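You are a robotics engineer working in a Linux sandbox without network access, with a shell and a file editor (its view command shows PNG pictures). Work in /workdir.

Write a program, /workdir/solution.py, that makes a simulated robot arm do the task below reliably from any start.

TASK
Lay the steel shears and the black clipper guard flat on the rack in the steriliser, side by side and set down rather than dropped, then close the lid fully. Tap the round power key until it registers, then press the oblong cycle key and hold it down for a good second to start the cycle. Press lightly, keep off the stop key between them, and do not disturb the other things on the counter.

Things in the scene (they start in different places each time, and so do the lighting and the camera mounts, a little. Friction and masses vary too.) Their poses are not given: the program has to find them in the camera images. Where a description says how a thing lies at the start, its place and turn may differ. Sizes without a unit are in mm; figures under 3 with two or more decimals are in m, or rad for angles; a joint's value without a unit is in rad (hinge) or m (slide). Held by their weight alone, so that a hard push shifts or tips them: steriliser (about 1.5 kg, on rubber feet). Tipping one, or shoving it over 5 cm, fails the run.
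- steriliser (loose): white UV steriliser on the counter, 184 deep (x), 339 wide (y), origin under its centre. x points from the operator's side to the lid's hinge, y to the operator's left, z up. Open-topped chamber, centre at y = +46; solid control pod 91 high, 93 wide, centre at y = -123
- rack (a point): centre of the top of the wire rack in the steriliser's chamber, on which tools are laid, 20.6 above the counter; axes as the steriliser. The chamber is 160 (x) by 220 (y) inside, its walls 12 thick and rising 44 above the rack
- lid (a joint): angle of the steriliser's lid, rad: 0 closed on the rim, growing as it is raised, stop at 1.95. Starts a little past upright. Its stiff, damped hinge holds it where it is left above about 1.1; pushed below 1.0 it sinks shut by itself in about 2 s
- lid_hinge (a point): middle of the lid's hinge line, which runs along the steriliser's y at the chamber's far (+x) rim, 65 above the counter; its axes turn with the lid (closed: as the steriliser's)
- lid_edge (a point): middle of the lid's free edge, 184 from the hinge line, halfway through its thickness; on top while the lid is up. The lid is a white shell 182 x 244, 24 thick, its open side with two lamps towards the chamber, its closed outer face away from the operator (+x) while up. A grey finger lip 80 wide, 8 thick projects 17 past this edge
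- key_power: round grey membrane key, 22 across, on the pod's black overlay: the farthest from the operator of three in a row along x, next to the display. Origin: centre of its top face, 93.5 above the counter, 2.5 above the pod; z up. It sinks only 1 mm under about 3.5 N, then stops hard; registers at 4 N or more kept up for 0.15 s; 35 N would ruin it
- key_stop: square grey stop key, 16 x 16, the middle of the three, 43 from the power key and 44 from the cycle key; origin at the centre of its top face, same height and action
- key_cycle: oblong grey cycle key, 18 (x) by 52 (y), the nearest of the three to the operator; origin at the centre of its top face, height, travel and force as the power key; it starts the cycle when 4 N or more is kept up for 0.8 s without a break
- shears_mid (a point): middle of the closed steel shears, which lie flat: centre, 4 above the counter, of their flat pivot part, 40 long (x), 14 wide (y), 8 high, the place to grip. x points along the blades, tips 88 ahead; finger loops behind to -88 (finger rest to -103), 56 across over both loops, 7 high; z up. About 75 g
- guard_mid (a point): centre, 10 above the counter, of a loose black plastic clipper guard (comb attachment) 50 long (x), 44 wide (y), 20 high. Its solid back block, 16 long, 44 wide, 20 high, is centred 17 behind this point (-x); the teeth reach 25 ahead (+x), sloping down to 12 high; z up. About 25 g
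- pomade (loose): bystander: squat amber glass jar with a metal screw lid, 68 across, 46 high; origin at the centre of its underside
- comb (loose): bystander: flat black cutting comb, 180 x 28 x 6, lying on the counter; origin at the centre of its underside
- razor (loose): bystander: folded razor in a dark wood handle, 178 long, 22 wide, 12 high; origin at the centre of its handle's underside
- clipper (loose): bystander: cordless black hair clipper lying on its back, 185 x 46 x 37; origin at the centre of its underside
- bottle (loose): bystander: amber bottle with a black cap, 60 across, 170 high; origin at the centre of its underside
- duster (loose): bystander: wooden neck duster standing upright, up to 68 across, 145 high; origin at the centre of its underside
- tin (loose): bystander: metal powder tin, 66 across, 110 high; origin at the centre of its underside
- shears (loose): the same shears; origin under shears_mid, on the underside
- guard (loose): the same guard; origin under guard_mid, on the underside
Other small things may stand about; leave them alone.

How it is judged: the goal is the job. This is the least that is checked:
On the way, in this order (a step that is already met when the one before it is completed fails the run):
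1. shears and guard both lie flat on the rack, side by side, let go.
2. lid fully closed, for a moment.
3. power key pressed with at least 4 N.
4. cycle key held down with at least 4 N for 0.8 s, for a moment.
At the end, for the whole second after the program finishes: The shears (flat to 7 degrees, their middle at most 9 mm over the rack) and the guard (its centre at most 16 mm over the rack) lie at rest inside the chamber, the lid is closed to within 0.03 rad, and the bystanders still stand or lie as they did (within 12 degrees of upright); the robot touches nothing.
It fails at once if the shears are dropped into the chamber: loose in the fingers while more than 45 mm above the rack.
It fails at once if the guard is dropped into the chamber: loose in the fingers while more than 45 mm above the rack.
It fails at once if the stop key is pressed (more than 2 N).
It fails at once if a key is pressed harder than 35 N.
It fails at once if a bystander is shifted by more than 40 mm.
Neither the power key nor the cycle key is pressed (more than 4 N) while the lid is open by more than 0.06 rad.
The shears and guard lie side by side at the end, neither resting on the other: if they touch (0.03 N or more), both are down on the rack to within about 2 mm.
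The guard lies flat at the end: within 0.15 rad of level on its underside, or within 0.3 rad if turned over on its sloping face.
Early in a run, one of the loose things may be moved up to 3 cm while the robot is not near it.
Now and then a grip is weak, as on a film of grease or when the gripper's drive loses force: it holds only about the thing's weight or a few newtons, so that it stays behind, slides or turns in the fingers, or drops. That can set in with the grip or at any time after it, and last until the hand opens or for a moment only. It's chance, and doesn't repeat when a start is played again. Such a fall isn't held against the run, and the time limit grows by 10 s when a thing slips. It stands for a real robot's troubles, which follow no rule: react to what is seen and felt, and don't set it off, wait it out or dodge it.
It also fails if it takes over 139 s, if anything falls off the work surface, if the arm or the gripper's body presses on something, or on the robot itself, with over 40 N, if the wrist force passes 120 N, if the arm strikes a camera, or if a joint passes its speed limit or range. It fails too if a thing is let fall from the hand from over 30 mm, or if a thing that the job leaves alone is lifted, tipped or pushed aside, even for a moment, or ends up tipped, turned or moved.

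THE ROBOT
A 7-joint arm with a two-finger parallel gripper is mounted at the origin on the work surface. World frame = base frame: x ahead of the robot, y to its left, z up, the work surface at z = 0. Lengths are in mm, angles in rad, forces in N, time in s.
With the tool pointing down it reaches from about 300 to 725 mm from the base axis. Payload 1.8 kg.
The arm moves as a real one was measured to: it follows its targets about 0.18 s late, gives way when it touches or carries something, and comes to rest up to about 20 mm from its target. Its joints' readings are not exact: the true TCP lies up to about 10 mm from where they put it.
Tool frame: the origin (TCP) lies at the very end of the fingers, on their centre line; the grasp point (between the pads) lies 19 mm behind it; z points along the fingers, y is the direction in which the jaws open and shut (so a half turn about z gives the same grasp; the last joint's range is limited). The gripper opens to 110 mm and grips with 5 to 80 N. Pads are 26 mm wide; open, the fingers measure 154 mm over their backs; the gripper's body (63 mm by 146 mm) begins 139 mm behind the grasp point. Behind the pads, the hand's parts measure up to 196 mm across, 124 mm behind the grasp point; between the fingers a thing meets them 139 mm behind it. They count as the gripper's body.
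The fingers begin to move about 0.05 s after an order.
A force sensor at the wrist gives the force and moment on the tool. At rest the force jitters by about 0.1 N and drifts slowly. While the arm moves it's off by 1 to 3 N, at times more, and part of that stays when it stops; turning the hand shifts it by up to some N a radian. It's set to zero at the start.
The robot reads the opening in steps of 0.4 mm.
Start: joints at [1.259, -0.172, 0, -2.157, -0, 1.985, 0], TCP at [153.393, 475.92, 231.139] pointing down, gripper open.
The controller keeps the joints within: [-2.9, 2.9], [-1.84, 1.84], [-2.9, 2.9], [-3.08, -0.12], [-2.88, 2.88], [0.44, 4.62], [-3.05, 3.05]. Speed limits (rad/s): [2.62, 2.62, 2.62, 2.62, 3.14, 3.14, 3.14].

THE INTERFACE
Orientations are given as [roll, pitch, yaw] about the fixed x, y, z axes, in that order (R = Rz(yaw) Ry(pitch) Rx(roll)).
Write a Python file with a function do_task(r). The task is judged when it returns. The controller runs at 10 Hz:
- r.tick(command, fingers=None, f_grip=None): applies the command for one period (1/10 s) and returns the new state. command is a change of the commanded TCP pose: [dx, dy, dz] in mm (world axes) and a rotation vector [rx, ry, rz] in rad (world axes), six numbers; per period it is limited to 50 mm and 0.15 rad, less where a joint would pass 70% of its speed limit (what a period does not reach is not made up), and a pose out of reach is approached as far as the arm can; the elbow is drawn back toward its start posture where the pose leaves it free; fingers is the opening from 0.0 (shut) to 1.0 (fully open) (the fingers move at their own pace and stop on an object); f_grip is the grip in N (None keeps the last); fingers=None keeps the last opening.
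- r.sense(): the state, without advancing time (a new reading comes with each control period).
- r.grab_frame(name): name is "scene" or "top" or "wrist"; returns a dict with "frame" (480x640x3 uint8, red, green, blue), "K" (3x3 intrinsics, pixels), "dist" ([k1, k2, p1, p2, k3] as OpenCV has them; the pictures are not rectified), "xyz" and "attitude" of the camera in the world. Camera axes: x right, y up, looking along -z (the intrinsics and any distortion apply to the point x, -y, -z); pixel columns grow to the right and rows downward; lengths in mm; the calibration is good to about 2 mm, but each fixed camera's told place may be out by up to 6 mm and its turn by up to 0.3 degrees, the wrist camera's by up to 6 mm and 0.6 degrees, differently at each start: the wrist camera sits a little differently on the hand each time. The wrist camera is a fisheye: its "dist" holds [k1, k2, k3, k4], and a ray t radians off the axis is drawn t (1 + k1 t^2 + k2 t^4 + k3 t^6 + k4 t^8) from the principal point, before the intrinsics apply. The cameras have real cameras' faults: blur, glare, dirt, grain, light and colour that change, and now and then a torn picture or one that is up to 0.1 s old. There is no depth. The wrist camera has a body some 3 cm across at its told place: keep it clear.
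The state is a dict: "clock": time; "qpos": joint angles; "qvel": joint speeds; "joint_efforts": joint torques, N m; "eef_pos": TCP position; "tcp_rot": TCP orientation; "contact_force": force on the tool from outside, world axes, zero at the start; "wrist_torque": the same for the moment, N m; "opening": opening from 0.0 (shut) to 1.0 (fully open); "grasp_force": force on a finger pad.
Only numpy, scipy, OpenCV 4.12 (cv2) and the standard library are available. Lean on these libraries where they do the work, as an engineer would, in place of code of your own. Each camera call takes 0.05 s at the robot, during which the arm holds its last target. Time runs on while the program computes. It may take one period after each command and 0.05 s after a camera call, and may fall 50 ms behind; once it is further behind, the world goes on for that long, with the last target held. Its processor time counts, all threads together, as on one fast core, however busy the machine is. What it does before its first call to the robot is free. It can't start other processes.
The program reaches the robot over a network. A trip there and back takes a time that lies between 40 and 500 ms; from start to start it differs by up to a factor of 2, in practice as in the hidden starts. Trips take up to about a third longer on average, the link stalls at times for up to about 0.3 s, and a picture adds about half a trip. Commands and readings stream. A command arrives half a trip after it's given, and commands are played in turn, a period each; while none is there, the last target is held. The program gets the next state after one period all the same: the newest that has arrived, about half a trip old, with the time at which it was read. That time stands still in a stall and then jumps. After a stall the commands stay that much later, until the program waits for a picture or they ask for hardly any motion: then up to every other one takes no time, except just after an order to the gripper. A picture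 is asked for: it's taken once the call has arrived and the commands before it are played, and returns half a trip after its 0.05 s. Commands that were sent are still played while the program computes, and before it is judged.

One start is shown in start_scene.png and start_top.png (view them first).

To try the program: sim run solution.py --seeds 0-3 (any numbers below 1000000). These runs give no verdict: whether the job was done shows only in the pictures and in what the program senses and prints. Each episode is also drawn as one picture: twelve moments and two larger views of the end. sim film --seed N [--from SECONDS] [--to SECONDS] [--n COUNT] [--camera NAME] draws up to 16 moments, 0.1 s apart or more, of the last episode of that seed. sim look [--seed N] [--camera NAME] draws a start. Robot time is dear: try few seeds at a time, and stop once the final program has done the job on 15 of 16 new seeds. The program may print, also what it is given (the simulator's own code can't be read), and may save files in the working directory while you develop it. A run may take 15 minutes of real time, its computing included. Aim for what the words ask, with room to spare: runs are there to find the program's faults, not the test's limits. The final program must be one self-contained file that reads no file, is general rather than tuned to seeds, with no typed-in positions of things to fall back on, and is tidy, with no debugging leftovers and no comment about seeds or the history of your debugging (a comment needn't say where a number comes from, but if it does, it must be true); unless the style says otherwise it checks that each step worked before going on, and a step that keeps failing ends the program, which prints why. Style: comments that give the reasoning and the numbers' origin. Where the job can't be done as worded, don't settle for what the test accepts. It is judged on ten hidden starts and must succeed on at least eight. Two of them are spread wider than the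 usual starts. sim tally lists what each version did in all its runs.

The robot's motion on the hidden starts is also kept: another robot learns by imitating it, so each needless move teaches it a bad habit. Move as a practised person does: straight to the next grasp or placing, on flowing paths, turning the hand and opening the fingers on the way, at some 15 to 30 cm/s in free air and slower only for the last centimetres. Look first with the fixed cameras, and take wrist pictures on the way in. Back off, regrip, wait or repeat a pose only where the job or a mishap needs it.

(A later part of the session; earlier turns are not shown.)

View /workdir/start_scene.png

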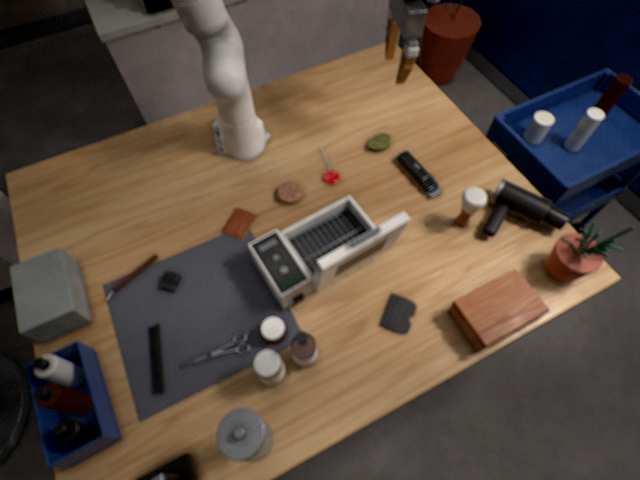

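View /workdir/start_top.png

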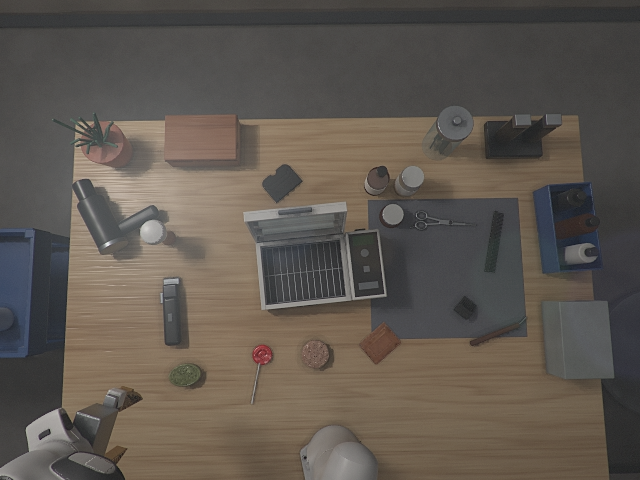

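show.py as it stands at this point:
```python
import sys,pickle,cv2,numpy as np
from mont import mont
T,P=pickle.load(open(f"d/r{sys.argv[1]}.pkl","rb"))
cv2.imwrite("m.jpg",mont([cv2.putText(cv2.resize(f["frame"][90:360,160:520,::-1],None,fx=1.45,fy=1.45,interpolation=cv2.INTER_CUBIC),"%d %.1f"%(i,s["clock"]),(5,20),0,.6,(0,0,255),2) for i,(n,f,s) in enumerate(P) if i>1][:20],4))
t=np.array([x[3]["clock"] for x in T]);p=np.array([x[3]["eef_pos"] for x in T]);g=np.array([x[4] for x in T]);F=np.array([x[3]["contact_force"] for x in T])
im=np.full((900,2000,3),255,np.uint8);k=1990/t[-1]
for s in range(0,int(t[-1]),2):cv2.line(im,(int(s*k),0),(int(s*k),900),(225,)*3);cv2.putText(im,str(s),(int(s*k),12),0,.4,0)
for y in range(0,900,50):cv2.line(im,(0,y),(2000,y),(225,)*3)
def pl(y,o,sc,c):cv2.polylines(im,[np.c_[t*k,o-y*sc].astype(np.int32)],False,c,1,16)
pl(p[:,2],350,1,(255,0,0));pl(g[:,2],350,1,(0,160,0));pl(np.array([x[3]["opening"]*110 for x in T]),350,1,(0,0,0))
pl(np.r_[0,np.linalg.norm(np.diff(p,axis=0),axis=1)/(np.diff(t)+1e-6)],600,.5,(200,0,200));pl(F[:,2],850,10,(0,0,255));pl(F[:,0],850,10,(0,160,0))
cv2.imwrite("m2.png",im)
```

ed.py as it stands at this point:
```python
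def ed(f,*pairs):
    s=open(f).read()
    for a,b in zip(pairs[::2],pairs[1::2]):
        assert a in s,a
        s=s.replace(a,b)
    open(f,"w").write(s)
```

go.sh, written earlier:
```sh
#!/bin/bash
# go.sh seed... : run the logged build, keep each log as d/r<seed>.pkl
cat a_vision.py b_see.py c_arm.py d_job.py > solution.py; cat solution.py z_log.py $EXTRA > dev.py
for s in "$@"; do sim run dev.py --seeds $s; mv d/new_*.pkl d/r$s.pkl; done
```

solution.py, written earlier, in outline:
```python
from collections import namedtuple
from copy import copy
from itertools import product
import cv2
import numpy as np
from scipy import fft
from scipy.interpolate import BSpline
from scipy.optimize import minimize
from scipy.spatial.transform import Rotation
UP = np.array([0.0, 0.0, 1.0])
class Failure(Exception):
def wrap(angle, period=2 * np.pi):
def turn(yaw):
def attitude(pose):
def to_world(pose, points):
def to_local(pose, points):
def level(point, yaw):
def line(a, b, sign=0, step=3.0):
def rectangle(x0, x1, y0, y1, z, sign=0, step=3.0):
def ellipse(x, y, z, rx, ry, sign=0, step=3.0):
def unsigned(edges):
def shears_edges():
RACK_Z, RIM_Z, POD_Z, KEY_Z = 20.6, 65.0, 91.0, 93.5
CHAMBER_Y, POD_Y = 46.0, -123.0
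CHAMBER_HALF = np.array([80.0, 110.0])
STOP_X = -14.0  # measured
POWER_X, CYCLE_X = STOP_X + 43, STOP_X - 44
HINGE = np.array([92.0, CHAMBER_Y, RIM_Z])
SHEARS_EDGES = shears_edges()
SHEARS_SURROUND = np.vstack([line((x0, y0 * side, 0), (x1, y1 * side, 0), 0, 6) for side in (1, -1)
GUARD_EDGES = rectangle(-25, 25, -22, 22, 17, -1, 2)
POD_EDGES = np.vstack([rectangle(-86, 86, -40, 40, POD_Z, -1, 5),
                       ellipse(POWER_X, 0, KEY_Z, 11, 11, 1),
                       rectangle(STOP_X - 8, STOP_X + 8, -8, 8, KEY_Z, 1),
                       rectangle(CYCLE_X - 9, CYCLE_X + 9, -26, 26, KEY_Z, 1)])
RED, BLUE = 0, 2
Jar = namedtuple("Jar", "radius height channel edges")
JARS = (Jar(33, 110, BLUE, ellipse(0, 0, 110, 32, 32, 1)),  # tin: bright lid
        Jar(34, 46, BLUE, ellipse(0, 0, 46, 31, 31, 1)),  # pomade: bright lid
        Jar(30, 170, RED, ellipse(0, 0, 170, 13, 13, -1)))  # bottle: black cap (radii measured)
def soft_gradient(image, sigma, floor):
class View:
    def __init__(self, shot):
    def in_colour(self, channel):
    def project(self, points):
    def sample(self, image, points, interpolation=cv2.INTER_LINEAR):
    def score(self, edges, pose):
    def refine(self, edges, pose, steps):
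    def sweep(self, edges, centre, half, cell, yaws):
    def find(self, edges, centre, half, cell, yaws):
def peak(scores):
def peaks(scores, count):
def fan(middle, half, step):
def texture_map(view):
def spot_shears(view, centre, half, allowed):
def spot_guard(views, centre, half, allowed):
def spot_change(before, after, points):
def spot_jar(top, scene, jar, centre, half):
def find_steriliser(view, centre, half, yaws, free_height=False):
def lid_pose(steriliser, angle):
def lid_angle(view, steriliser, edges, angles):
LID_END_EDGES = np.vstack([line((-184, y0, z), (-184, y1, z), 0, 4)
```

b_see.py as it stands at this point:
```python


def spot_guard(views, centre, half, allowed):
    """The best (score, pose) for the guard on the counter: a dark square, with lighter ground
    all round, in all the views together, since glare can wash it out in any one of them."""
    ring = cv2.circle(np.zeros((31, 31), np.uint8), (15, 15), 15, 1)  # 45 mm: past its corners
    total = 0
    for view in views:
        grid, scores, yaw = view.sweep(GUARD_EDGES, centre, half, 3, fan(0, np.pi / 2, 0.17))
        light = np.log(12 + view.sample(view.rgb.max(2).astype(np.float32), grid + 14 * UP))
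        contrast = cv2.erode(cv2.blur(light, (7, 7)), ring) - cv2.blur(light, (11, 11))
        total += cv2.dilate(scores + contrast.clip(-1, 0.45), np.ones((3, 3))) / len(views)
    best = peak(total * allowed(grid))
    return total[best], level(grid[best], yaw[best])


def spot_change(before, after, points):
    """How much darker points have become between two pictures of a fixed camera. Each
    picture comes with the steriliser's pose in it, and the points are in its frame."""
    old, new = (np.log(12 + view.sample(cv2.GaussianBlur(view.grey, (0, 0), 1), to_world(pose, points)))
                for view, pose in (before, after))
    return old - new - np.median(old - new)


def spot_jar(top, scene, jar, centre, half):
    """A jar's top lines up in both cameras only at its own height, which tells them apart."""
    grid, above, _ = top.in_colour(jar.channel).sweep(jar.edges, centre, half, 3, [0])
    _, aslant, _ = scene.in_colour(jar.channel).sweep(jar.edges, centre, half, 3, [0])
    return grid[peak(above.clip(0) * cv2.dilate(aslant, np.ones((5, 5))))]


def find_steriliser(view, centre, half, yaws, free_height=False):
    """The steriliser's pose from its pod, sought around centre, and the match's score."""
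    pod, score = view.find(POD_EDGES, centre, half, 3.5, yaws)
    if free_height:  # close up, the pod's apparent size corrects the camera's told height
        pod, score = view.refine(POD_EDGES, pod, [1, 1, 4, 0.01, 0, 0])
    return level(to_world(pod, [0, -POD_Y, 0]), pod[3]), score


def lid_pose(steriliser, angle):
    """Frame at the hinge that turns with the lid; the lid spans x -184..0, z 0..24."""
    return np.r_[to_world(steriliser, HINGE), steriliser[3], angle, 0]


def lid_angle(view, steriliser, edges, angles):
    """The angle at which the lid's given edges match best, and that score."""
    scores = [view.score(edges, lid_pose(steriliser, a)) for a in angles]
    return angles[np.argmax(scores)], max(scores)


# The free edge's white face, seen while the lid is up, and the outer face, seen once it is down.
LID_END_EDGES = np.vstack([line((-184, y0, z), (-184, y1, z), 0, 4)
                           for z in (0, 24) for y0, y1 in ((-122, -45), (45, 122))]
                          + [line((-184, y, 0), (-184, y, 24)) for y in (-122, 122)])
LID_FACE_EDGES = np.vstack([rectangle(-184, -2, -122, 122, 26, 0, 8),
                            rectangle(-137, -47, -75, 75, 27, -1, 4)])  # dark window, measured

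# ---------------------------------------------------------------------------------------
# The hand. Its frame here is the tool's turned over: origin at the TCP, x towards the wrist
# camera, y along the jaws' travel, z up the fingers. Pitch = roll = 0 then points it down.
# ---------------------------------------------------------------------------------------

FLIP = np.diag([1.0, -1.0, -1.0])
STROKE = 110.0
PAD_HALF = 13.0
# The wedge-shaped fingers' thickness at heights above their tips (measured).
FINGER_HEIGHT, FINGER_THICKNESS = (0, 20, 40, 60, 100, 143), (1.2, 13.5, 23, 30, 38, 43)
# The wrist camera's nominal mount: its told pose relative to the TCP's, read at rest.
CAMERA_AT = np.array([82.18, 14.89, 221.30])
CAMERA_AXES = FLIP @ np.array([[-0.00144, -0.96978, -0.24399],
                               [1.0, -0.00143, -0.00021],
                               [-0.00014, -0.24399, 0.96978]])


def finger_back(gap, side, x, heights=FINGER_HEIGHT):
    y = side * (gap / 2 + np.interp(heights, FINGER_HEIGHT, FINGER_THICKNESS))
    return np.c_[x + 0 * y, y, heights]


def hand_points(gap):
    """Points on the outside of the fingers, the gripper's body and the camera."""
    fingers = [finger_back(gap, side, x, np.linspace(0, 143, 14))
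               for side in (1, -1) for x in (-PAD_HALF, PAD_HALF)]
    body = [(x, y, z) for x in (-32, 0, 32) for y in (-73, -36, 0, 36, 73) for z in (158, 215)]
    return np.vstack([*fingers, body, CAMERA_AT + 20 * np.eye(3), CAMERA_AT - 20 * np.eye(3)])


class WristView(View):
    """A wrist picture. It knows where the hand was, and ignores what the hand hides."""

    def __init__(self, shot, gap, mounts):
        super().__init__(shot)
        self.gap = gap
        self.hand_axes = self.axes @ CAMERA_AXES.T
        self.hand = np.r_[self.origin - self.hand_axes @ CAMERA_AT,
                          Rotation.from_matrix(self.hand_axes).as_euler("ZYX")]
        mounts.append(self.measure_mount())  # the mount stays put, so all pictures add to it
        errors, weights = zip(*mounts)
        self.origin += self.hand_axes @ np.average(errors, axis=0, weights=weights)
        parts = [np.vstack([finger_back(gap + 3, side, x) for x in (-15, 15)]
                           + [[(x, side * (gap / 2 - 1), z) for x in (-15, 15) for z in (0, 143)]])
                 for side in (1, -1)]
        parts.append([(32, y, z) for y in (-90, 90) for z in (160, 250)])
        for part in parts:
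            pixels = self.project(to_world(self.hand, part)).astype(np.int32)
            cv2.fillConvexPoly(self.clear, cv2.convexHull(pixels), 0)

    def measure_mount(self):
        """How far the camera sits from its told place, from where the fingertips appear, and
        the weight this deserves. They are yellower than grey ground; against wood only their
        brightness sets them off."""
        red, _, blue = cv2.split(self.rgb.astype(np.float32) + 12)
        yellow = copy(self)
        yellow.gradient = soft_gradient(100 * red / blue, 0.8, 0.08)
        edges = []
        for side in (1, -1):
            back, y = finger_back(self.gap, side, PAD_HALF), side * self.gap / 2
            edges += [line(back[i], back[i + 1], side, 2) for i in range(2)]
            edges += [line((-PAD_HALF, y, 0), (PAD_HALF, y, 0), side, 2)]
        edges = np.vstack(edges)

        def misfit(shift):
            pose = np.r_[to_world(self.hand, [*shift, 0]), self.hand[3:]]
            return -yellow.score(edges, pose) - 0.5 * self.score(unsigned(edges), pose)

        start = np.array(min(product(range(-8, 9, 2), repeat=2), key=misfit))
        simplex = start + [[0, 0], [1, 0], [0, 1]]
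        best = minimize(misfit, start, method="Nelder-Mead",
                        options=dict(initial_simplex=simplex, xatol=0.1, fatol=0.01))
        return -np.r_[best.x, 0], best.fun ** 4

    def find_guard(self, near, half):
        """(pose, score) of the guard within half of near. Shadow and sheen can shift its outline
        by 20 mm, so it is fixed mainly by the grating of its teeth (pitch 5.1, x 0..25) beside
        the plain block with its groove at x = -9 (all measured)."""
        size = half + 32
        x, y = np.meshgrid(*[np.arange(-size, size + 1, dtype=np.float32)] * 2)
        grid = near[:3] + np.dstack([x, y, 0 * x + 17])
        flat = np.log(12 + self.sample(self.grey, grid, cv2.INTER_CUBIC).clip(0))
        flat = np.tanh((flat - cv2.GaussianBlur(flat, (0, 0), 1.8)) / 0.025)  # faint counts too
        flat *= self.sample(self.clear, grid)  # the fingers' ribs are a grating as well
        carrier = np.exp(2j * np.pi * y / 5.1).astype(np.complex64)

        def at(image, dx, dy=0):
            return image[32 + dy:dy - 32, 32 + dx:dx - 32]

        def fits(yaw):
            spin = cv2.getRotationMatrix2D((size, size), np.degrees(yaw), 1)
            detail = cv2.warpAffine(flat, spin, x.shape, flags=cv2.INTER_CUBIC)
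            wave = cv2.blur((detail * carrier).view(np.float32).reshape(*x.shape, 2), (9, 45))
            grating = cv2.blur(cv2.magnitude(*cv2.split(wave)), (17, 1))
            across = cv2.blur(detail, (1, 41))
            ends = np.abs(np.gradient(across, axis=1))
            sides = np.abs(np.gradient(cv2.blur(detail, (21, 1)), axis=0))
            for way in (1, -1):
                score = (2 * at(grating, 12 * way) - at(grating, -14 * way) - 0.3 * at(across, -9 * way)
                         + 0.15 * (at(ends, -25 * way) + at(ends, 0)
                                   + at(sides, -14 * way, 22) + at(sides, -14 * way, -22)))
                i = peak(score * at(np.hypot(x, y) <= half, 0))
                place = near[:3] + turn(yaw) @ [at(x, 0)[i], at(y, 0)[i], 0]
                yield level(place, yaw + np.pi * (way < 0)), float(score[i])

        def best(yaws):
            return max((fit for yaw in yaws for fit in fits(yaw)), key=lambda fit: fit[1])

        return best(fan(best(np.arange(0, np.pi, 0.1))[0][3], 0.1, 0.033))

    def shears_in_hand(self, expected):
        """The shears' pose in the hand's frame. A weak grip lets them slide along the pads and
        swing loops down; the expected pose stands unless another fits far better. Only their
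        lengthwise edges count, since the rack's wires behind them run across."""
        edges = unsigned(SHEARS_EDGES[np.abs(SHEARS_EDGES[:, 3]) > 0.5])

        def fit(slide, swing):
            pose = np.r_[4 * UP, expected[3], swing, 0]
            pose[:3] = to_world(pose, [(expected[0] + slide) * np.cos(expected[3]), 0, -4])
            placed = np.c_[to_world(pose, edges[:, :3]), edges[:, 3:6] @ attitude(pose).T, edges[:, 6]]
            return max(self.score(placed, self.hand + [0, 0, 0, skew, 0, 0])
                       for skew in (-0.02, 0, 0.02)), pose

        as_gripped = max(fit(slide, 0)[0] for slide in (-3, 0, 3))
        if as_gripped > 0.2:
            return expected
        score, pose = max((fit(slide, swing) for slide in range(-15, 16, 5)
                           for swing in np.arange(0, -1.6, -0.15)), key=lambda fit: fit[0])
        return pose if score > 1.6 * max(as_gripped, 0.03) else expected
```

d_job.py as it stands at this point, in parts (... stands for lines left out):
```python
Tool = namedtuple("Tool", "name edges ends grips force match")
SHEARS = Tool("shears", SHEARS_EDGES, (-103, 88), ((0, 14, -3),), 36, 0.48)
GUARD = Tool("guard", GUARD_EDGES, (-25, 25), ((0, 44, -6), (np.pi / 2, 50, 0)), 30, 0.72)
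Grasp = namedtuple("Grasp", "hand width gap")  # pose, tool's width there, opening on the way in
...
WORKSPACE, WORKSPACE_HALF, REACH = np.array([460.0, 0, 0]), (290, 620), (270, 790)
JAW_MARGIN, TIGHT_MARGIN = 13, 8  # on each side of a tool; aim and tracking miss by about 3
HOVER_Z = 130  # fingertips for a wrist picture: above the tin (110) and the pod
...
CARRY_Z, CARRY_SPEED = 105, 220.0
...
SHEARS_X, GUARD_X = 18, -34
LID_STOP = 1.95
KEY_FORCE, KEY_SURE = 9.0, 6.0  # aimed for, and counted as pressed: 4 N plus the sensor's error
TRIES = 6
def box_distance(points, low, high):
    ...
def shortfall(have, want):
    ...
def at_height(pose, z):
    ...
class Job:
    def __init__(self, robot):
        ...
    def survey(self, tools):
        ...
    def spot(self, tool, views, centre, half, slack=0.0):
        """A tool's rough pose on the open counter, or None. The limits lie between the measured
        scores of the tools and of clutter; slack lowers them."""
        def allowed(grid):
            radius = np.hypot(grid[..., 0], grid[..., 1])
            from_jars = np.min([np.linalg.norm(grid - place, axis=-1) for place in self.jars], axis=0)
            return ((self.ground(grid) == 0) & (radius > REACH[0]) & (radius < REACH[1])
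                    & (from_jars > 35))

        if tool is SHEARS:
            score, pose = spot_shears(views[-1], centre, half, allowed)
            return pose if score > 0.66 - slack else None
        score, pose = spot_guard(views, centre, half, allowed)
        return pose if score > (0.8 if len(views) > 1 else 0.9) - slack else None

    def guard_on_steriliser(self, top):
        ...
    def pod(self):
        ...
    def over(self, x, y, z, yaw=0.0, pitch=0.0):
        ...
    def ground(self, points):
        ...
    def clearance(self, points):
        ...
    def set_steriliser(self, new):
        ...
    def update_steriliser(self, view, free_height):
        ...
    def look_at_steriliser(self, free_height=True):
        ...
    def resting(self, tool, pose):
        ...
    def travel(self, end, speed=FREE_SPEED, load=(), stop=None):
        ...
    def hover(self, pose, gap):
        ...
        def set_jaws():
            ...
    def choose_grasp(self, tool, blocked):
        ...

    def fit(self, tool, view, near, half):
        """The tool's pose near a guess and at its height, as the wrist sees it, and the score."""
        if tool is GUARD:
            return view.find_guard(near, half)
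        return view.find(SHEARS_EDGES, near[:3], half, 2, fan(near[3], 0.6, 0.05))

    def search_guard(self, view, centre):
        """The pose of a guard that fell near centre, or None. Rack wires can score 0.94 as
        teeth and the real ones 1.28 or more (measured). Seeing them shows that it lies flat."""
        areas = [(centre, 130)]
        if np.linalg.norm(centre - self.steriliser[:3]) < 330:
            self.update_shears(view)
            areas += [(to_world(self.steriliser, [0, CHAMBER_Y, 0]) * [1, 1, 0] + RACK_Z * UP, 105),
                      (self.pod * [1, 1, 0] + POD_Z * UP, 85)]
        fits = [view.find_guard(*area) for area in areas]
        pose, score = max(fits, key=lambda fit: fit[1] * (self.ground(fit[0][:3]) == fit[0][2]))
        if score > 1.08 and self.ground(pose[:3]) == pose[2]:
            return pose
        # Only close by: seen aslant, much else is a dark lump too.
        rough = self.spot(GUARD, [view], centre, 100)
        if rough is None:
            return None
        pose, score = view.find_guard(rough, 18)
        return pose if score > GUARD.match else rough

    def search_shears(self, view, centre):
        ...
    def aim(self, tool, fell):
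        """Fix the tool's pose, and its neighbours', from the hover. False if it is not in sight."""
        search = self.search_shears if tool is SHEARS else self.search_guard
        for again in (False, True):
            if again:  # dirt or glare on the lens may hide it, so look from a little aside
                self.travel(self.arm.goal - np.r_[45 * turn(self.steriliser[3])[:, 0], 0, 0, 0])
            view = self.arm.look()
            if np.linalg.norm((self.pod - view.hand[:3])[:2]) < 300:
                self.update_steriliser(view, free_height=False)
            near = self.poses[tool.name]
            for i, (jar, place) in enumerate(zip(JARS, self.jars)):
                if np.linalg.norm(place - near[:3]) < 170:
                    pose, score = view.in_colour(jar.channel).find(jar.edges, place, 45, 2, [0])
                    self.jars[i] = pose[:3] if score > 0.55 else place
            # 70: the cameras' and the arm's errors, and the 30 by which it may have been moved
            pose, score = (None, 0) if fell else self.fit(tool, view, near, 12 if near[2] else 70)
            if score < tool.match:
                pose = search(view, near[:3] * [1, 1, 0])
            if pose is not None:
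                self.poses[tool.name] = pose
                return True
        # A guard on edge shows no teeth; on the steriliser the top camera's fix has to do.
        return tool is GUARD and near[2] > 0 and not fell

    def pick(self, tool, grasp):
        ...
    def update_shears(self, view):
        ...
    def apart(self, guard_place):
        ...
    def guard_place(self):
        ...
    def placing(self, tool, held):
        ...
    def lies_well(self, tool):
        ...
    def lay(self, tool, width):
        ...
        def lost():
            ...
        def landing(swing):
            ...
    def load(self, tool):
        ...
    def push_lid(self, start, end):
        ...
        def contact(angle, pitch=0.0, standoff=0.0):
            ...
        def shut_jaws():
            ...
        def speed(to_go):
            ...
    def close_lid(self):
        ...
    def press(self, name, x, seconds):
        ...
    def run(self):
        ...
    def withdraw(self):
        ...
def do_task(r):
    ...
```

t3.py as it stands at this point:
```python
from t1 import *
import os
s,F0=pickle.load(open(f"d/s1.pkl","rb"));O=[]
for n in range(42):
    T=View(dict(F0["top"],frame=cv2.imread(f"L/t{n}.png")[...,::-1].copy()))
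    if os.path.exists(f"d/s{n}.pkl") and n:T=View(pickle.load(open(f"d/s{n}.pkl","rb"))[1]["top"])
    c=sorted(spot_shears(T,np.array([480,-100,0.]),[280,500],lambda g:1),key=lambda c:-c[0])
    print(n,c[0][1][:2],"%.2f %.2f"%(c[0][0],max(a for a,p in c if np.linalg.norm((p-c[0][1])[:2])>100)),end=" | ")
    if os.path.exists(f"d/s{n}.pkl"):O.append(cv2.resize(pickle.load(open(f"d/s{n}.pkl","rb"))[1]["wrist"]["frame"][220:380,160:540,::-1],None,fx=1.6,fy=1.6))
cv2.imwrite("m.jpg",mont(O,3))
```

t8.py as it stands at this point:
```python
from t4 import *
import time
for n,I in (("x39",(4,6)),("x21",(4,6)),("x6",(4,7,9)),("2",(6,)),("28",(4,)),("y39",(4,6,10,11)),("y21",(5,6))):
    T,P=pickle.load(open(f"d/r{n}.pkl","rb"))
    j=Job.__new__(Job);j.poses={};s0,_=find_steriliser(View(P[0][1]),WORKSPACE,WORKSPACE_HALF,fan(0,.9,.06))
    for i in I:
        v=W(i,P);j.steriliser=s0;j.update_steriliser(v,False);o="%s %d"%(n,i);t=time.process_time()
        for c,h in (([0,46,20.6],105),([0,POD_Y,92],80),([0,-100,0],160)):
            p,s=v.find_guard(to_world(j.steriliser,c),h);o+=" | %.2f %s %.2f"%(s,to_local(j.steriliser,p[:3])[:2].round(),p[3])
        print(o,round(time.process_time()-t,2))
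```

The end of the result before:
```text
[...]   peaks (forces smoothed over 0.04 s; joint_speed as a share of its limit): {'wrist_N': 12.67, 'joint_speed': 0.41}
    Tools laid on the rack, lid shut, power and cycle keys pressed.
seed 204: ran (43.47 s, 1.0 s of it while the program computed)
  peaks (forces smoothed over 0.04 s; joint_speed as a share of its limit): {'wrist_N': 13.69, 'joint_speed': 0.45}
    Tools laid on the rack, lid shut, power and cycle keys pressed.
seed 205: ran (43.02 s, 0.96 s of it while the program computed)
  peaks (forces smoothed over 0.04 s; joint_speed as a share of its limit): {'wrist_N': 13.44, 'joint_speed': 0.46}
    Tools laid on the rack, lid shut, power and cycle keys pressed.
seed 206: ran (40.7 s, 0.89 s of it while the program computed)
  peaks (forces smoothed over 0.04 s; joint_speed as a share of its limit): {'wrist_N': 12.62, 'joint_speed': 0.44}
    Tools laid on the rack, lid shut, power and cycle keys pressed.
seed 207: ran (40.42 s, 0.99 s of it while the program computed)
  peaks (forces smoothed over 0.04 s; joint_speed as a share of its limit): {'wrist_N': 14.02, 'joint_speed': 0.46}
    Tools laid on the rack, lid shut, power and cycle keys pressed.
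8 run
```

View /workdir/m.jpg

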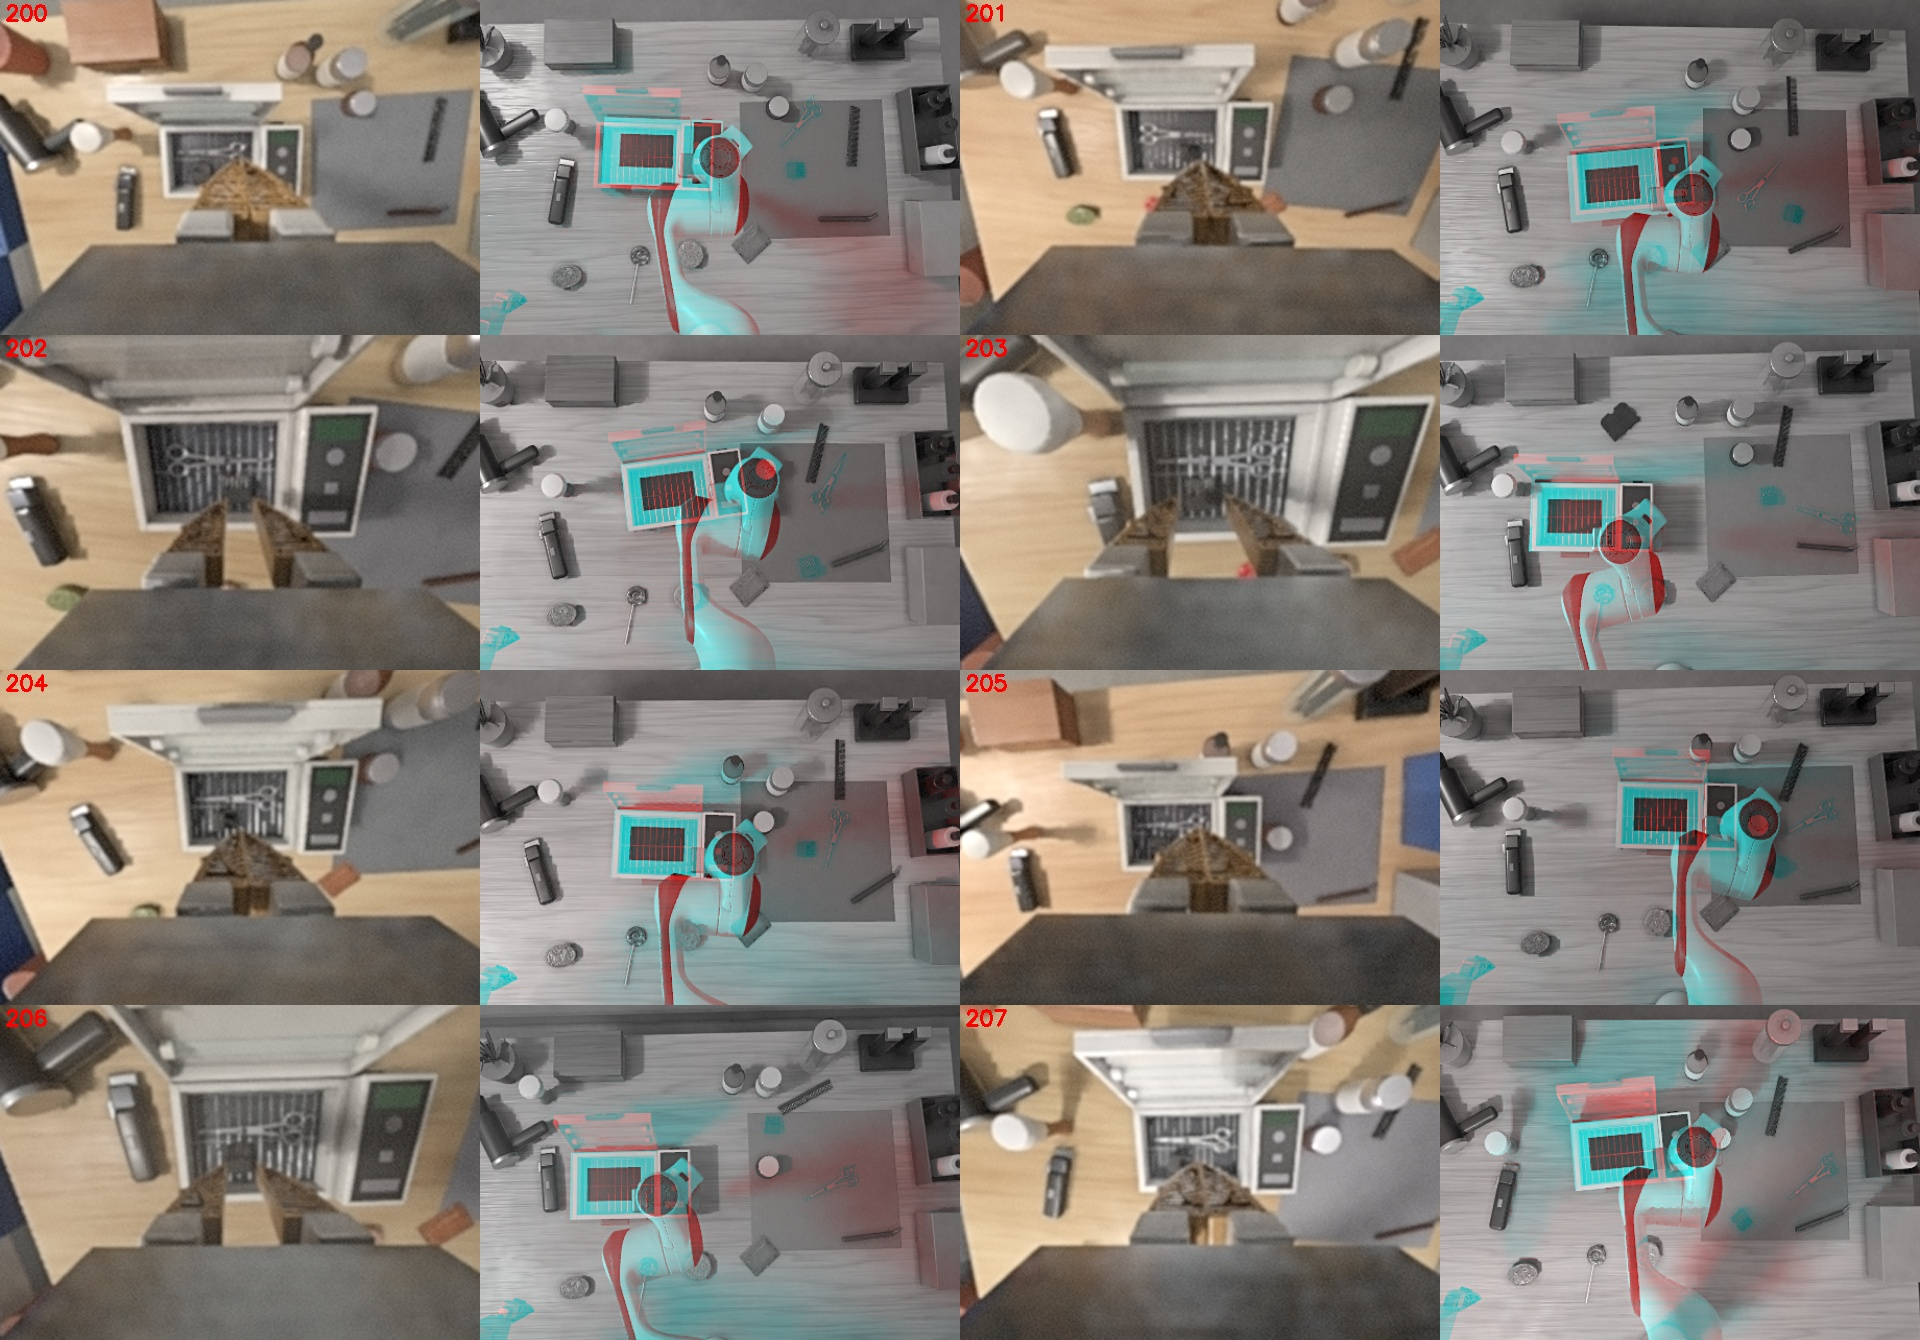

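```bash
cd /workdir; a=$(sim film --seed 200 --from 0 --to 9 --n 4 --camera top | awk '{print $2}'); cp $a m1.png; ./go.sh 202 | grep -v update_ster | head -24; python3 show.py 202; python3 - <<'E'
import cv2,pickle,numpy as np
T,P=pickle.load(open("d/r202.pkl","rb"))
a=cv2.imread("m1.png");a=cv2.resize(a,(808,480),interpolation=3)
cv2.imwrite("m.jpg",np.vstack([np.hstack([P[0][1]["frame"][...,::-1],P[1][1]["frame"][...,::-1],a]),cv2.imread("m.jpg")[:784]]))
E
```

View /workdir/m.jpg

View /workdir/m1.png

```text
seed 202: ran (58.67 s, 2.47 s of it while the program computed)
  peaks (forces smoothed over 0.04 s; joint_speed as a share of its limit): {'wrist_N': 13.43, 'joint_speed': 0.47}
  printed:
      lid_angle (1.72 0.80) 
      spot_shears (0.78 [ 597.5 -390. 0. -0.55 0. 0. ]) 
      spot_guard (0.95 [565. 390. 0. -1.57 0. 0. ]) 
      fit ([ 595.28 -394.1 0. -0.57 0. 0. ] 0.81) 
      touch_down True (8.98 [-1.05 -1.37 0.53] 8.62)
      pick True ([ 592.75 -392.49 4. -0.57 0. 0. ] 14 40)
      shears_in_hand [3.09 0. 0. 0. 0. 0. ] (3.09 11.21)
      touch_down True (15.16 [-1.1 -0.23 -0.59] 4.42)
      fit ([584.24 395.19 0. 3.1 0. 0. ] 0.41) 
      spot_guard (0.61 [487. 306. 0. -0.38 0. 0. ]) 
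      search_guard None 
      fit ([595.83 381.41 0. 4.44 0. 0. ] 0.39) 
      spot_guard (0.93 [595. 375. 0. -1.57 0. 0. ]) 
      search_guard [595. 375. 0. -1.57 0. 0. ] 
      touch_down True (23.00 [ 1.2 -1.33 0.73] 2.82)
      pick True ([595. 375. 4.17 -0. 0. 0. ] 50 76)
    The guard slipped; looking where to.
      fit ([570.63 92. 20.6 -1.5 0. 0. ] 0.72) 
      spot_guard (0.47 [583.5 279.49 0. 1.49 0. 0. ]) 
      search_guard None 
      fit ([571.07 91.42 20.6 -1.5 0. 0. ] 0.69)
```

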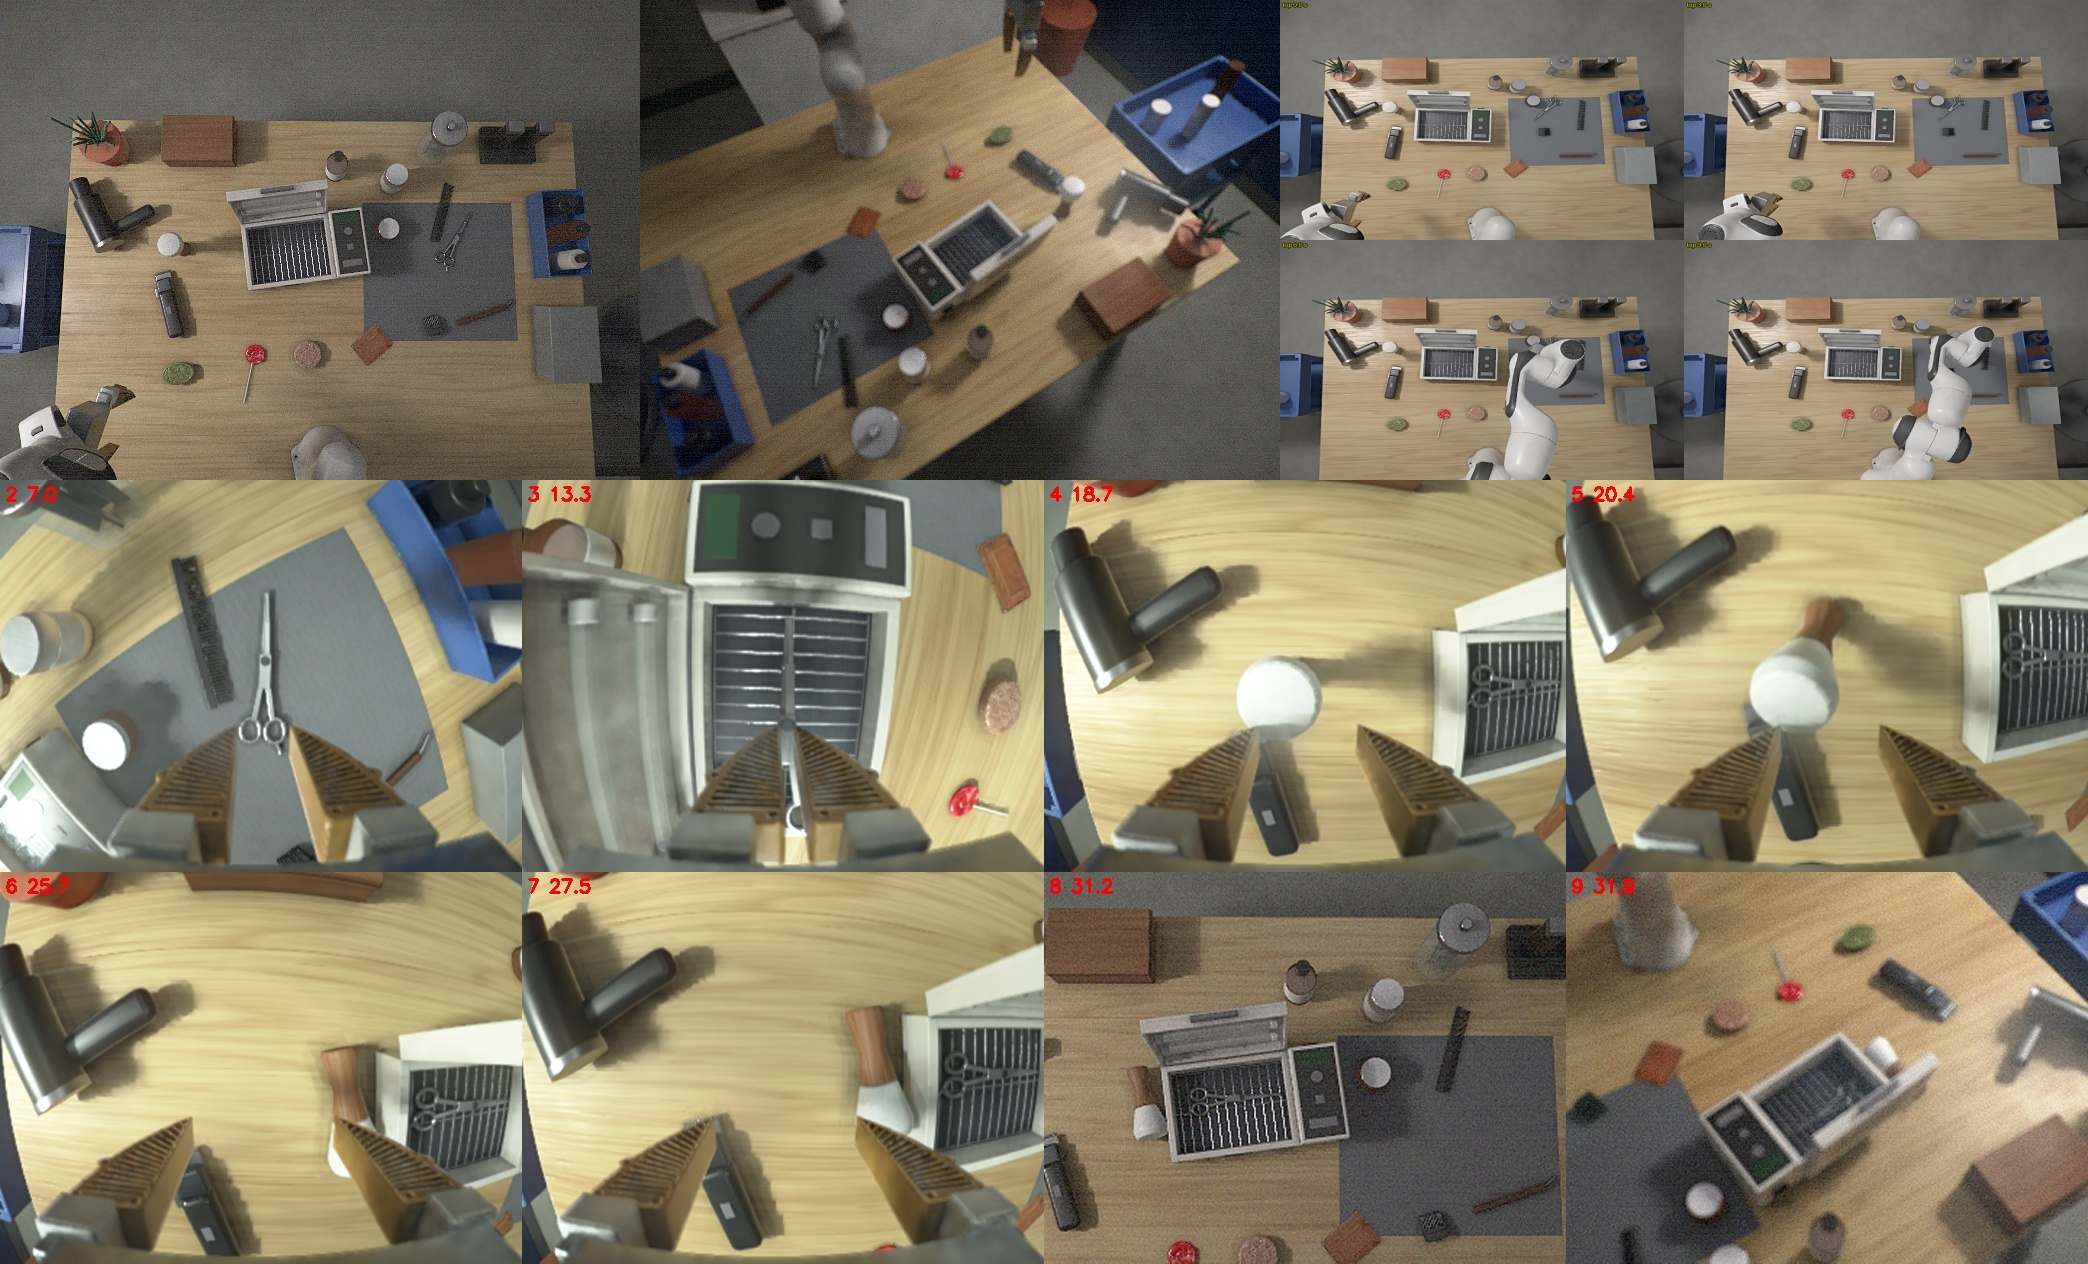

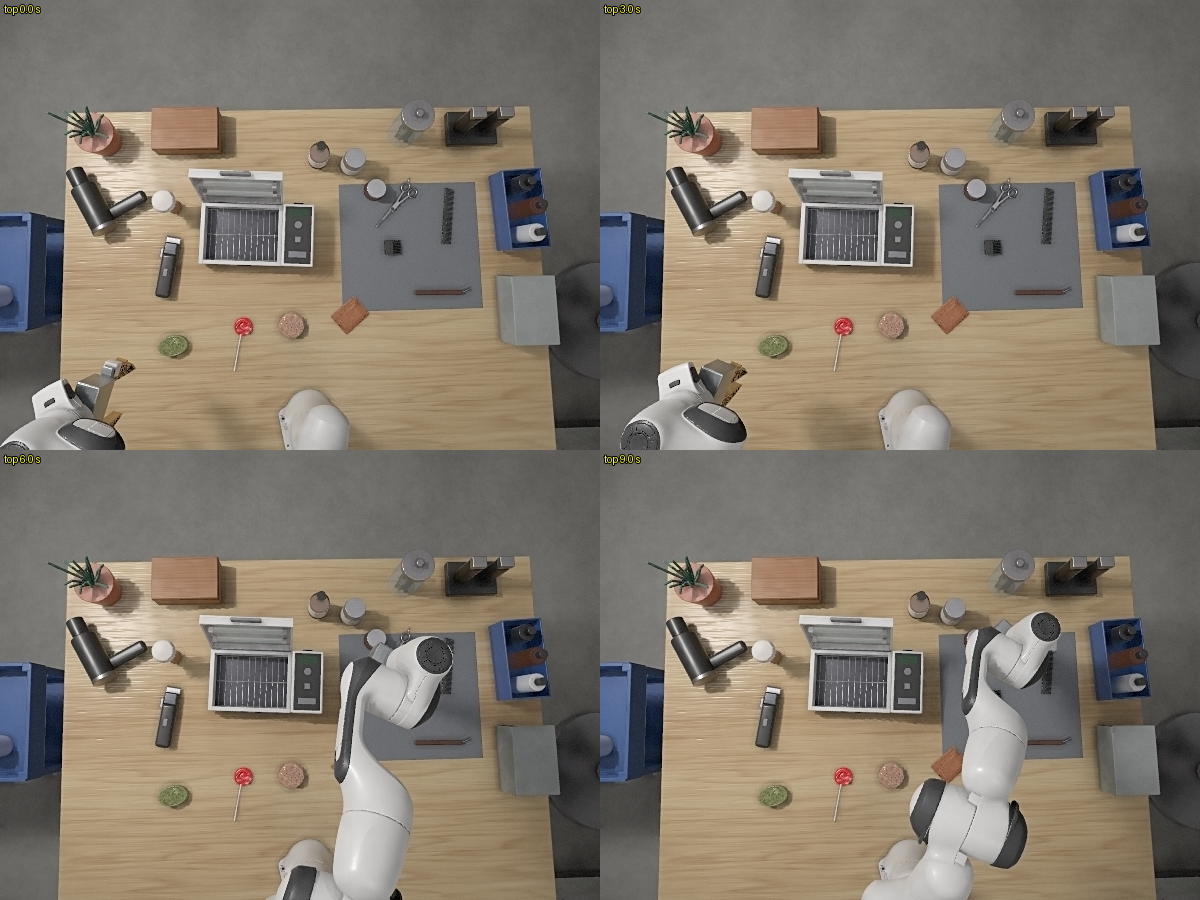

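```bash
cd /workdir; python3 - <<'E'
from ed import ed
ed("b_see.py","a dark square, with lighter ground\n    all round, in all the views together, since glare can wash it out in any one of them.","a dark, colourless square with lighter\n    ground all round. The views are taken together, since glare can wash it out in any one.",
"        total += cv2.dilate(scores + contrast.clip(-1, 0.45), np.ones((3, 3))) / len(views)\n",
"""        red, blue = (12 + cv2.blur(view.sample(view.rgb[..., c].astype(np.float32), grid + 14 * UP), (9, 9))
                     for c in (RED, BLUE))
        tint = (np.abs(np.log(red / blue)) - 0.2).clip(0)  # 0.2 is allowed for the light's colour
        total += cv2.dilate(scores + contrast.clip(-1, 0.45) - 2 * tint, np.ones((3, 3))) / len(views)
""".replace("(12 + cv2.blur(view.sample(view.rgb[..., c].astype(np.float32), grid + 14 * UP), (9, 9))\n                     for c in (RED, BLUE))","(cv2.blur(colours[c], (9, 9)) for c in (RED, BLUE))"),
"        light = np.log(12 + view.sample(view.rgb.max(2).astype(np.float32), grid + 14 * UP))\n","        colours = [view.sample(c, grid + 14 * UP) for c in cv2.split(view.rgb + np.float32(12))]\n        light = np.log(np.max(colours, axis=0))\n")
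ed("d_job.py","slack lowers them.","slack lowers them. The tools are laid out beyond the\n        pod and carried no farther than the chamber, so only with slack is the other side tried.",
"                    & (from_jars > 35))","                    & (from_jars > 35) & ((to_local(self.steriliser, grid)[..., 1] < 170) | (slack > 0)))",
"def search_guard(self, view, centre):","def search_guard(self, view, centre, fell):",
"        return pose if score > GUARD.match else rough","        if score > GUARD.match:\n            return pose\n        return rough if fell else None  # only a fall can have stood it on edge, teeth hidden",
"        search = self.search_shears if tool is SHEARS else self.search_guard\n","",
"                pose = search(view, near[:3] * [1, 1, 0])","                below = near[:3] * [1, 1, 0]\n                pose = (self.search_shears(view, below) if tool is SHEARS\n                        else self.search_guard(view, below, fell))")
E
./go.sh; cat > t10.py <<'E'
from solution import *
import pickle
for n in [0,1,2,4,6,9,10,12,13,16,17,21,22,28,30,35,36,39,100,101,102,103,104,105,202]:
    if n<100:s,F=pickle.load(open(f"d/s{n}.pkl","rb"))
    else:F={p[0]:p[1] for p in pickle.load(open(f"d/r{n}.pkl","rb"))[1][:2]}
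    class R:
        def sense(r):return s
        def grab_frame(r,k):return F[k]
    import solution
    def spy(f):
        def g(v,c,h,al):
            a,p=f(v,c,h,al);b,q=f(v,c,h,lambda G:al(G)&(np.linalg.norm(G-p[:3],axis=-1)>(60 if f is spot_guard else 160)));print("%.2f %s / %.2f %s"%(a,p[:2].round(),b,q[:2].round()),end="  |  ");return a,p
        return g
    solution.spot_guard=spy(spot_guard);solution.spot_shears=spy(spot_shears)
    Job(R()).survey([SHEARS,GUARD]);print(n)
E
python3 t10.py
```

```text
1.12 [ 538. -342.] / 0.62 [215. 208.]  |  1.05 [ 514. -486.] / 0.71 [ 673. -294.]  |  0
1.03 [ 572. -292.] / 0.58 [188. 218.]  |  1.25 [ 493. -144.] / 0.78 [ 568. -198.]  |  1
0.99 [ 592. -398.] / 0.57 [215. 208.]  |  1.11 [ 520. -297.] / 0.70 [ 700. -252.]  |  2
0.92 [ 485. -352.] / 0.57 [210. 208.]  |  1.26 [ 643. -267.] / 0.64 [ 694. -354.]  |  4
1.04 [ 422. -380.] / 0.55 [642. -32.]  |  1.36 [ 418. -264.] / 0.65 [ 670. -192.]  |  6
0.85 [ 465. -318.] / 0.47 [215. 208.]  |  1.24 [ 346. -351.] / 0.70 [ 628. -243.]  |  9
1.03 [ 305. -300.] / 0.53 [605. 115.]  |  1.34 [ 592. -381.] / 0.74 [ 673. -135.]  |  10
1.07 [ 645. -305.] / 0.54 [192. 212.]  |  1.37 [ 496. -129.] / 0.81 [ 676. -153.]  |  12
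0.87 [ 560. -145.] / 0.50 [398.  98.]  |  1.30 [ 502. -381.] / 0.86 [736. 147.]  |  13
0.87 [ 548. -385.] / 0.56 [188. 205.]  |  1.17 [ 457. -129.] / 0.55 [ 670. -135.]  |  16
0.85 [ 482. -382.] / 0.57 [ 470. -190.]  |  1.06 [ 346. -321.] / 0.84 [ 577. -132.]  |  17
0.83 [ 582. -200.] / 0.59 [200. 215.]  |  1.37 [ 451. -513.] / 0.75 [ 685. -195.]  |  21
1.15 [ 578. -285.] / 0.53 [192. 208.]  |  1.23 [ 445. -150.] / 0.55 [ 601. -195.]  |  22
1.01 [ 455. -120.] / 0.60 [190. 212.]  |  1.27 [ 574. -279.] / 0.77 [ 664. -225.]  |  28
1.04 [ 530. -288.] / 0.59 [ 505. -128.]  |  1.23 [ 622. -285.] / 0.64 [ 598. -219.]  |  30
0.98 [ 518. -410.] / 0.55 [ 558. -125.]  |  1.32 [ 373. -333.] / 0.78 [ 673. -333.]  |  35
0.77 [ 512. -348.] / 0.53 [188. 215.]  |  1.19 [ 352. -267.] / 0.79 [ 625. -282.]  |  36
1.07 [ 495. -322.] / 0.60 [210. 205.]  |  1.01 [ 508. -219.] / 0.73 [ 628. -237.]  |  39
1.06 [ 545. -365.] / 0.55 [192. 200.]  |  1.17 [ 427. -255.] / 0.73 [ 676. -258.]  |  100
1.09 [ 572. -362.] / 0.58 [195. 208.]  |  1.33 [ 481. -120.] / 0.90 [ 667. -258.]  |  101
0.99 [ 508. -405.] / 0.58 [585. -95.]  |  0.99 [ 547. -249.] / 0.43 [ 484. -129.]  |  102
1.06 [ 432. -302.] / 0.61 [ 550. -172.]  |  1.09 [ 529. -327.] / 0.60 [ 637. -285.]  |  103
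1.04 [ 345. -248.] / 0.59 [205. 208.]  |  1.36 [ 625. -294.] / 0.67 [ 376. -609.]  |  104
0.74 [ 445. -148.] / 0.58 [200. 218.]  |  0.88 [ 478. -492.] / 0.76 [ 388. -603.]  |  105
0.78 [ 598. -390.] / 0.50 [648. 155.]  |  0.90 [ 343. -318.] / 0.60 [ 391. -615.]  |  202
```

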